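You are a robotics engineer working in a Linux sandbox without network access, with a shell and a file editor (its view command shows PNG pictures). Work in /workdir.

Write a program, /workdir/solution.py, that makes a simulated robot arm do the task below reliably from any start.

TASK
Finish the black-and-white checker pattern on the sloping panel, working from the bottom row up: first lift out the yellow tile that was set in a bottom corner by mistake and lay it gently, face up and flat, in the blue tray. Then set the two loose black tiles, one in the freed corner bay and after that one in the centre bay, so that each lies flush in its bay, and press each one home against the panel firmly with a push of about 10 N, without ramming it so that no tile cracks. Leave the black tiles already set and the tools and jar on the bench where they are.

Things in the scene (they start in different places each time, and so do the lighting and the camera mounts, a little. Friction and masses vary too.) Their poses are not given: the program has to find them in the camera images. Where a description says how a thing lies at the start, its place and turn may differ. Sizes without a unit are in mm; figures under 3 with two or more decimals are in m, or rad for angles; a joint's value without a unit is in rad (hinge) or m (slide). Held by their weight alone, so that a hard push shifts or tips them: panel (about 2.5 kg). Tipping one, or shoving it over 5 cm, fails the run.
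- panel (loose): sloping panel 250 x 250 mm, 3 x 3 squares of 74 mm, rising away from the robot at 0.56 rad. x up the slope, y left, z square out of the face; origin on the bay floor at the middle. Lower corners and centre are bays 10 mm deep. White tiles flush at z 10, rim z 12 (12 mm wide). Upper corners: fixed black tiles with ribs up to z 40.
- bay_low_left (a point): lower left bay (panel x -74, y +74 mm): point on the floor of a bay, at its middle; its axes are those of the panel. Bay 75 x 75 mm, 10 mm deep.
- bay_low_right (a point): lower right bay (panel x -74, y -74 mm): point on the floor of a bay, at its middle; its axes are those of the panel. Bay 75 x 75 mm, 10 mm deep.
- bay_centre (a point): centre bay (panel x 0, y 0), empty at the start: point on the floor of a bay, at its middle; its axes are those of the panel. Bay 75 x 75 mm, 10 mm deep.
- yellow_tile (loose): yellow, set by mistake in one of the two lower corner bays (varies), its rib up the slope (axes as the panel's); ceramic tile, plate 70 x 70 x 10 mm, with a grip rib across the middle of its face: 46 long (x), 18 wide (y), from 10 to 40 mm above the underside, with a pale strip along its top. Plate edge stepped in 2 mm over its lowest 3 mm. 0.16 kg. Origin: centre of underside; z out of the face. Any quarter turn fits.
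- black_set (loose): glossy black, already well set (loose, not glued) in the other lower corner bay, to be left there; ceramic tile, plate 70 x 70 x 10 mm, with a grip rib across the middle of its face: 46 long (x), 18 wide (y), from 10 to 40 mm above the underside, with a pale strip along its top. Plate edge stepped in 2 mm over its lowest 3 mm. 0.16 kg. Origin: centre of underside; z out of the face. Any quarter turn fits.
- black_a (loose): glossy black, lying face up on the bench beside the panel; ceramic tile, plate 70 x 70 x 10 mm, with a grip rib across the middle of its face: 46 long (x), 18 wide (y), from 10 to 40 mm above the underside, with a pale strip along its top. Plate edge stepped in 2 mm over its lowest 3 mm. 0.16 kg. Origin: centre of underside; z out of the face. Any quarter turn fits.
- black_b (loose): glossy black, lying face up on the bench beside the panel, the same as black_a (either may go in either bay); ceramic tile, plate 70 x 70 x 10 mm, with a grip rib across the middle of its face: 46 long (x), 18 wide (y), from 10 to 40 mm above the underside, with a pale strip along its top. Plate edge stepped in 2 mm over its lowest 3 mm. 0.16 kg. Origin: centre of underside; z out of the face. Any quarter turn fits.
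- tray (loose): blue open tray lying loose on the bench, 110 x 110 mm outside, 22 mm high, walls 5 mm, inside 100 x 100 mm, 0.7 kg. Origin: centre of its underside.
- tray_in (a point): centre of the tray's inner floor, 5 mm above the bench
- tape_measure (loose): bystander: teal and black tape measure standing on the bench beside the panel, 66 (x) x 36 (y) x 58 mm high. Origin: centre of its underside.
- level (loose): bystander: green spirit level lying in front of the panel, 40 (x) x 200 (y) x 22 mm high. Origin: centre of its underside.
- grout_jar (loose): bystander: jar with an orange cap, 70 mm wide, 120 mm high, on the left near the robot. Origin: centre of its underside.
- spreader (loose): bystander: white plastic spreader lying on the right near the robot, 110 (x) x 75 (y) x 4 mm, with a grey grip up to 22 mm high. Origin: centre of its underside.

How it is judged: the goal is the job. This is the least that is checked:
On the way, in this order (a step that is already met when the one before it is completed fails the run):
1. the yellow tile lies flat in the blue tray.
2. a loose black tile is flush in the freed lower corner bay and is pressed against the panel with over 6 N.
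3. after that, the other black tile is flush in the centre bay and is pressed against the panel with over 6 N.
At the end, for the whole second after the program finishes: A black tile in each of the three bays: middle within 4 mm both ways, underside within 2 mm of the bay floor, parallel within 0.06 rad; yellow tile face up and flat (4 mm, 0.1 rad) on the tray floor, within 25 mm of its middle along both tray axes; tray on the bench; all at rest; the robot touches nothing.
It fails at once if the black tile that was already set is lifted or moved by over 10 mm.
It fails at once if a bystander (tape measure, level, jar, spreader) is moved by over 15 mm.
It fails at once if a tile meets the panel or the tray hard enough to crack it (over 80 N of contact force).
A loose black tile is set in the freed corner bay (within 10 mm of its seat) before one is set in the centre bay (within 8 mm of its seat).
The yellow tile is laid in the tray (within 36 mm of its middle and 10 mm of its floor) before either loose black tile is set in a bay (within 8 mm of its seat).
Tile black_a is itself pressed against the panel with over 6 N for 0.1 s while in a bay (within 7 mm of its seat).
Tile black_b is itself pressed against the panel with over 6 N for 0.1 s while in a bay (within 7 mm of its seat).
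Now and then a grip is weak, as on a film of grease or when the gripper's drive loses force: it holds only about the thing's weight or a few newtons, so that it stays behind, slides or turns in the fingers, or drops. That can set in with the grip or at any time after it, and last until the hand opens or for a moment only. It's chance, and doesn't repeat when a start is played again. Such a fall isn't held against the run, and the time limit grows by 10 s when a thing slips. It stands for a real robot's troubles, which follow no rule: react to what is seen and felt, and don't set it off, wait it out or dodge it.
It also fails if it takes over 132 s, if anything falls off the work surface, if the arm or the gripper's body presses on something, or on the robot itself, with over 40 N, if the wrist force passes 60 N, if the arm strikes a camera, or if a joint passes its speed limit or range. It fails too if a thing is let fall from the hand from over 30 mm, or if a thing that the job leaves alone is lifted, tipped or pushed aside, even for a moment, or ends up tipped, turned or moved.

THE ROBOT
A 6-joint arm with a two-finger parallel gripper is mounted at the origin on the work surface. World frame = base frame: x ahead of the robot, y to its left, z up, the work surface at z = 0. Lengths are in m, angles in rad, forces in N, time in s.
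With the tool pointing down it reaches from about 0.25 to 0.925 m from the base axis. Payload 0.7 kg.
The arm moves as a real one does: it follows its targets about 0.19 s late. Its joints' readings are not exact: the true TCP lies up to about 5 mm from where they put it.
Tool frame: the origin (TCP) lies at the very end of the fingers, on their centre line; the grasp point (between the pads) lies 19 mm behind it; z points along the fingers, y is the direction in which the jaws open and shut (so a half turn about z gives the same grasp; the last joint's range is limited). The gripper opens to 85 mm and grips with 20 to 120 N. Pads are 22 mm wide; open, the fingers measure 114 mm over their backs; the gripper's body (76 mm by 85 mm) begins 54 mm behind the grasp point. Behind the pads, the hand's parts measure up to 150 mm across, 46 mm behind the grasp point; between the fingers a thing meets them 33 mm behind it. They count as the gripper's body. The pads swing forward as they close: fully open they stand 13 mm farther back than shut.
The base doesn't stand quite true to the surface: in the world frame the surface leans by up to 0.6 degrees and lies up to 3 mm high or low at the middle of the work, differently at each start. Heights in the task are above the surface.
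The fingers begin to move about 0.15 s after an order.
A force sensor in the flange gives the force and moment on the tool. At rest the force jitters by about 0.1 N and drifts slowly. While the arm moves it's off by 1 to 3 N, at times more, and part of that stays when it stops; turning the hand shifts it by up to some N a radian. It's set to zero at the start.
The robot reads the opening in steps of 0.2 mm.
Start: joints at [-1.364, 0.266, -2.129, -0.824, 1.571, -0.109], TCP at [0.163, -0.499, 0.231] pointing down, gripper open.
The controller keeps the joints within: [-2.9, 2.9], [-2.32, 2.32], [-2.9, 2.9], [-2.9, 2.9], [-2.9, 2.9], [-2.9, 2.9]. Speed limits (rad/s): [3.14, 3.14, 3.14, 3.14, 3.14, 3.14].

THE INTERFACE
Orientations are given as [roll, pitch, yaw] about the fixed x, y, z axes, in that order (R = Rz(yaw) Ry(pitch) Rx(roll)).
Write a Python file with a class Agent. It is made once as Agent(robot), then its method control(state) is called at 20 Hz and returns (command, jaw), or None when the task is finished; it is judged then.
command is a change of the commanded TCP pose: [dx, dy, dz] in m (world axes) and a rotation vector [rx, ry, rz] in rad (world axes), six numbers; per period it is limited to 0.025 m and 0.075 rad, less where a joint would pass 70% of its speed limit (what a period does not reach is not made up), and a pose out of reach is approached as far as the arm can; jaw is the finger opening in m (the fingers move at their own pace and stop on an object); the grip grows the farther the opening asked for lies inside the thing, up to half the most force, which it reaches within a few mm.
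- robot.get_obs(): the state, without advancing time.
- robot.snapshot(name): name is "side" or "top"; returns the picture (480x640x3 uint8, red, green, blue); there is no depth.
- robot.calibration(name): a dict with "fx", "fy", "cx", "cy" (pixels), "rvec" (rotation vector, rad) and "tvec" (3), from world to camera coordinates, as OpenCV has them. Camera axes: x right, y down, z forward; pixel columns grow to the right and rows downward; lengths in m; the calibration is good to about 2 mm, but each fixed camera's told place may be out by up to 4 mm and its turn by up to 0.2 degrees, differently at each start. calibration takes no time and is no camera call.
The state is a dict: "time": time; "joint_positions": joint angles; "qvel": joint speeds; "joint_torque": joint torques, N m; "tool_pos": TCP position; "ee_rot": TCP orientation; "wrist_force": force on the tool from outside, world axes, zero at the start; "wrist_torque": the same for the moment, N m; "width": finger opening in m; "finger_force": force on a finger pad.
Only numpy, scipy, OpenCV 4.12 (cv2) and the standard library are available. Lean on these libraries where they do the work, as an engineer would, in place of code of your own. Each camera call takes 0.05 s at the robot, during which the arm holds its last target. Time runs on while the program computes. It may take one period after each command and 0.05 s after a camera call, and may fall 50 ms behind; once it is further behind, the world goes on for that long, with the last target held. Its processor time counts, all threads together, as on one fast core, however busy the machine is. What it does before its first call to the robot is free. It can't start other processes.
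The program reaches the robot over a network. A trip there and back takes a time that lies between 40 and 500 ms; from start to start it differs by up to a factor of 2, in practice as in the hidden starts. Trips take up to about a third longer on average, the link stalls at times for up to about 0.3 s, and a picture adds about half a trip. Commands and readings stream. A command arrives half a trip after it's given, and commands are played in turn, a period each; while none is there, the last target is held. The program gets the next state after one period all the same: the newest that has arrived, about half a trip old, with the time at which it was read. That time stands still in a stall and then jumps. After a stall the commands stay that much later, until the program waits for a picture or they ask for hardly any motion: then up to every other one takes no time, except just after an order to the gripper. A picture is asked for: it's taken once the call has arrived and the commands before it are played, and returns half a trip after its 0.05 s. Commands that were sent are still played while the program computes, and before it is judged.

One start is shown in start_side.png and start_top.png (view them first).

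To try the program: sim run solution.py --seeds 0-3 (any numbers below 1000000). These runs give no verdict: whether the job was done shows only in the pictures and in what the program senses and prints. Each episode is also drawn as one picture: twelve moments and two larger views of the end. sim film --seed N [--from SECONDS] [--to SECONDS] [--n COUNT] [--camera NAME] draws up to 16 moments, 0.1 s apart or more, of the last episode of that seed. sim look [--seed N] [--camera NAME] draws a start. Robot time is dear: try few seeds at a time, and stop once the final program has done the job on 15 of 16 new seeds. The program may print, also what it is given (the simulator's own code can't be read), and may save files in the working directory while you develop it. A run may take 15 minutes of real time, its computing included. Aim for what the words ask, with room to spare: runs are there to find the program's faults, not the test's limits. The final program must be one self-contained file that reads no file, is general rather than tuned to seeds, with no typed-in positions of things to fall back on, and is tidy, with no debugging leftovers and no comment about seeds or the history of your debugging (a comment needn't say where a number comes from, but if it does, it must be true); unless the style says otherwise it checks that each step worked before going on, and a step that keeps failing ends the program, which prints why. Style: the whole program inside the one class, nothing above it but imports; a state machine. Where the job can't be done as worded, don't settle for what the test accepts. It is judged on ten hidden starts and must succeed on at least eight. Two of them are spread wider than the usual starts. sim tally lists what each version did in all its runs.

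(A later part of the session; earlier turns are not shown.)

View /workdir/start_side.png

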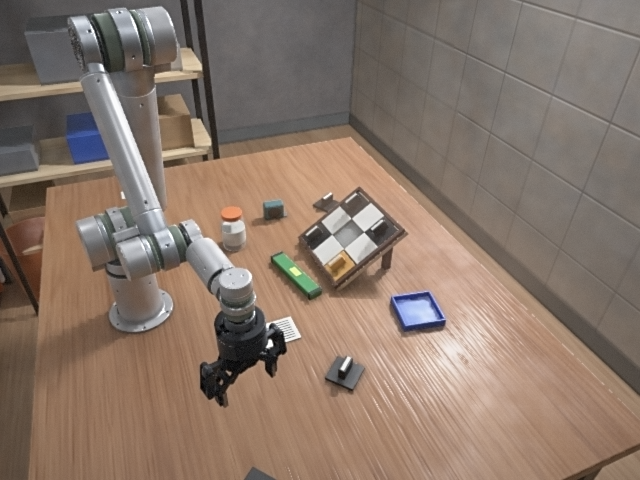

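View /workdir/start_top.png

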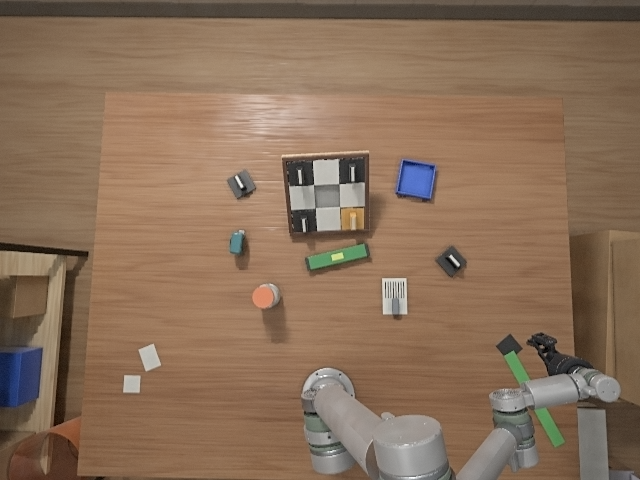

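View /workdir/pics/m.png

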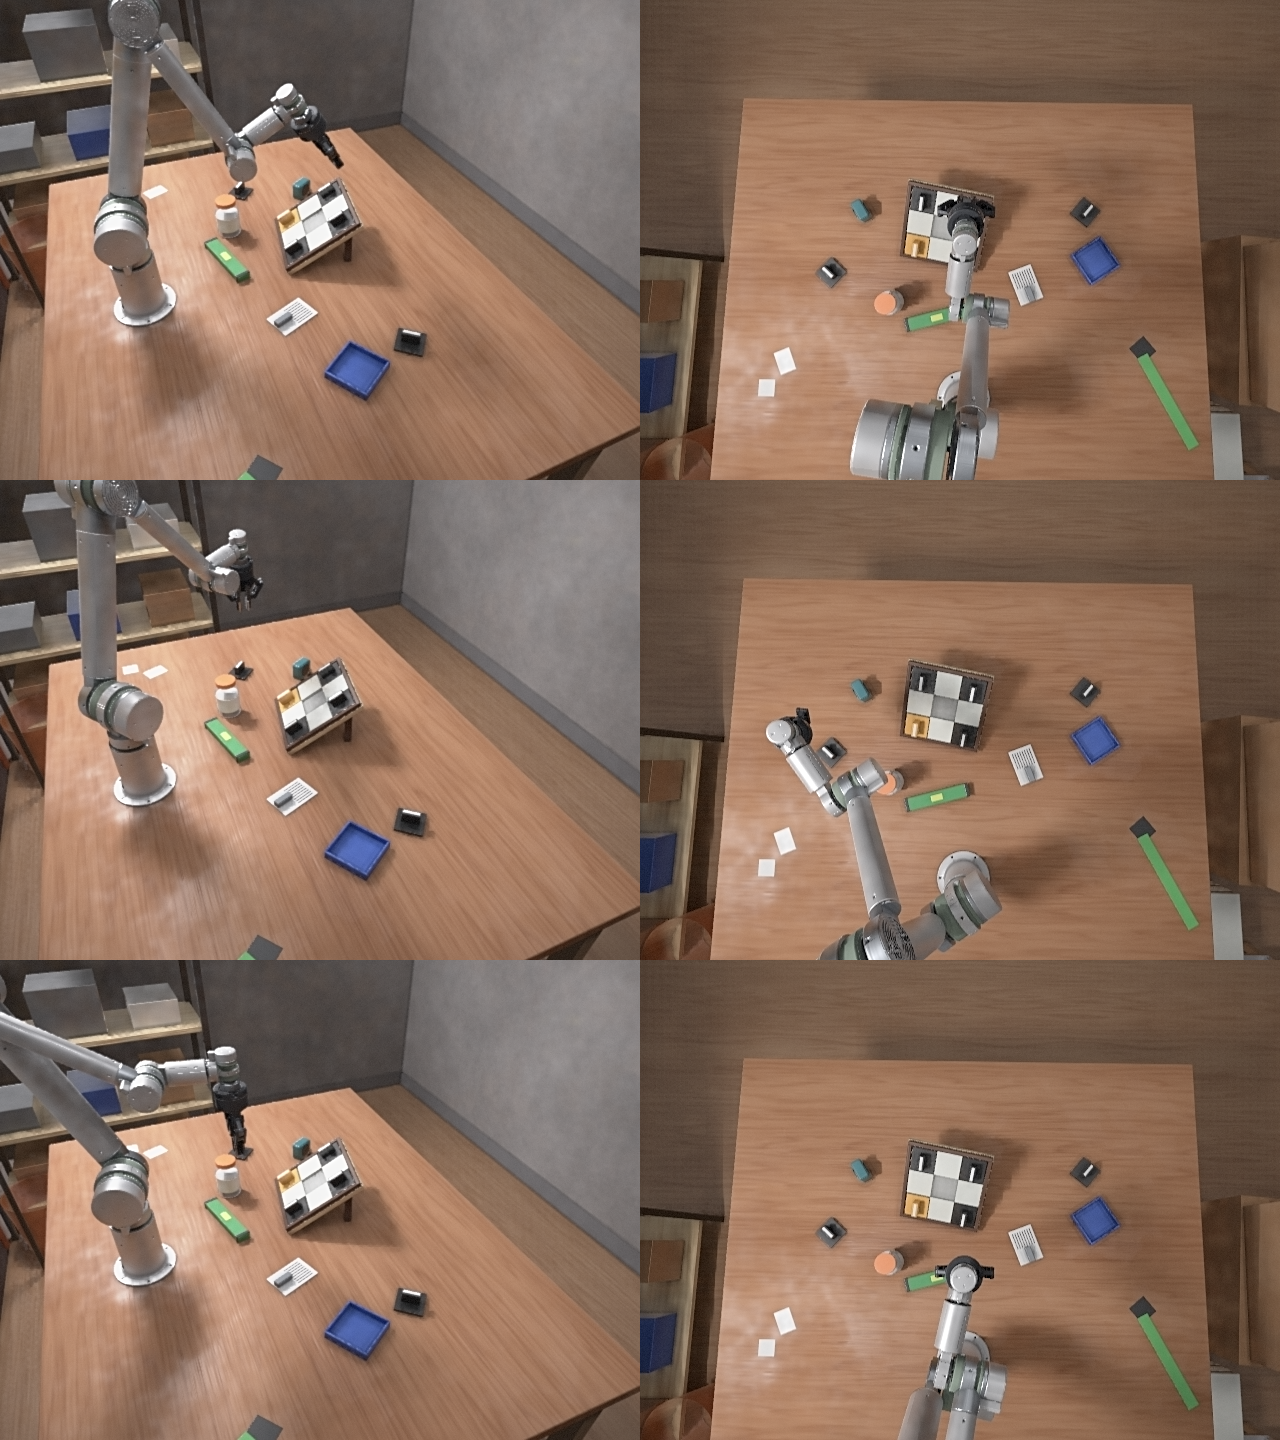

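```bash
cd /workdir; cat > kin.py <<'E'
import pickle,numpy as np
from scipy.spatial.transform import Rotation as Ro
from scipy.optimize import least_squares
np.set_printoptions(precision=4,suppress=True,linewidth=200)
L=pickle.load(open('data/e1.pk','rb'))
Q=np.array([l[1]['joint_positions'] for l in L]);P=np.array([l[1]['tool_pos'] for l in L]);R=Ro.from_euler('xyz',[l[1]['ee_rot'] for l in L])
print(Q[[0,200,533,593,-1]]); print(R[[0,200,533,593,-1]].as_euler('xyz'))
# product of exponentials, free axes
def fk(x,Q):
    Rm=Ro.identity(len(Q)); p=np.zeros((len(Q),3))
    for i in range(6):
        w=x[i*6:i*6+3]; w=w/np.linalg.norm(w); c=x[i*6+3:i*6+6]
        r=Ro.from_rotvec((Q[:,i]-Q0[i])[:,None]*w)
        p=p+Rm.apply(c-r.apply(c)); Rm=Rm*r
    return p+Rm.apply(P[-1]),Rm*R[-1]
Q0=Q[-1]
best=None
for sg in [(1,1,1),(-1,-1,-1),(1,-1,1),(-1,1,-1),(1,-1,-1),(-1,1,1)]:
  x0=np.array([[0,0,1,0,0,0],[0,sg[0],0,0,0,.2],[0,sg[1],0,-.3,0,.7],[0,sg[2],0,.1,0,.5],[1,0,0,.28,0,.5],[0,0,-1,.28,0,.3]],float).ravel()
  def res(x):
    p,r=fk(x,Q[::4]); return np.r_[(p-P[::4]).ravel(),.3*(r*R[::4].inv()).as_rotvec().ravel(),1e-4*(x-x0)]
  s=least_squares(res,x0,max_nfev=60)
  if best is None or s.cost<best.cost: best=s
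x=best.x.reshape(6,6); x[:,:3]/=np.linalg.norm(x[:,:3],axis=1)[:,None]; print(best.cost,x,sep='\n')
for i in [200,205,210,225,260,270,280,290]: print(i,Q[i]-Q[290],L[i][1]['joint_torque']-L[290][1]['joint_torque'])
E
python3 kin.py
```

```text
[[-1.3641  0.2662 -2.1291 -0.8231  1.5708 -0.1091]
 [-1.0537  0.876  -2.011  -1.3173  1.5698  0.5163]
 [-0.1345  0.2771 -2.3712 -1.634   1.6415 -0.1113]
 [ 0.6238  0.2952 -2.1123 -0.9672  1.7247 -0.865 ]
 [-0.2055 -0.4158 -2.538  -0.5528  1.5711 -0.2068]]
[[-3.1414  0.0013 -1.255 ]
 [ 3.1413 -0.0014 -1.57  ]
 [-3.1405 -0.5605 -0.0034]
 [ 3.1412 -0.2014  1.4989]
 [-3.1416 -0.0014  0.0012]]
9.094284351559255e-10
[[ 0.     -0.      1.     -0.      0.     -0.    ]
 [ 0.2041  0.979   0.     -0.      0.      0.2548]
 [-0.2041 -0.979  -0.     -0.1946 -0.022   0.6762]
 [ 0.2041  0.979   0.      0.1087 -0.0018  0.4961]
 [ 0.9789 -0.2041  0.0014  0.28    0.      0.4963]
 [ 0.0014  0.     -1.      0.2802  0.      0.3   ]]
200 [-0.0004  0.0056 -0.0005 -0.0049 -0.     -0.0003] [ 2.2856 19.2249  4.2713 -2.0691 -0.7004  0.4209]
205 [-0.0004  0.0089 -0.0001 -0.0079 -0.     -0.0003] [ 2.2748 19.2078  4.2343 -2.043  -0.6258  0.4784]
210 [-0.0003  0.0103 -0.0002 -0.0105 -0.     -0.0003] [ 2.2956 26.3565  4.7271 -2.3291 -0.6251  0.4589]
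225 [ 0.      0.0112 -0.0006 -0.0136 -0.0008  0.    ] [ 1.59   35.0466  5.4887 -3.0212 -0.386   0.2952]
260 [ 0.      0.0112 -0.0006 -0.0136 -0.0008  0.    ] [ 1.6493 22.8221  4.7455 -1.3916 -0.3872  0.3425]
270 [-0.      0.0106 -0.0003 -0.0116 -0.0008  0.    ] [ 1.6327 10.6443  3.9395 -0.1835 -0.3584  0.3344]
280 [ 0.      0.0086 -0.     -0.0055 -0.0005 -0.    ] [ 1.3938 -1.1514  2.74   -0.0414 -0.2963  0.2773]
290 [0. 0. 0. 0. 0. 0.] [0. 0. 0. 0. 0. 0.]
```

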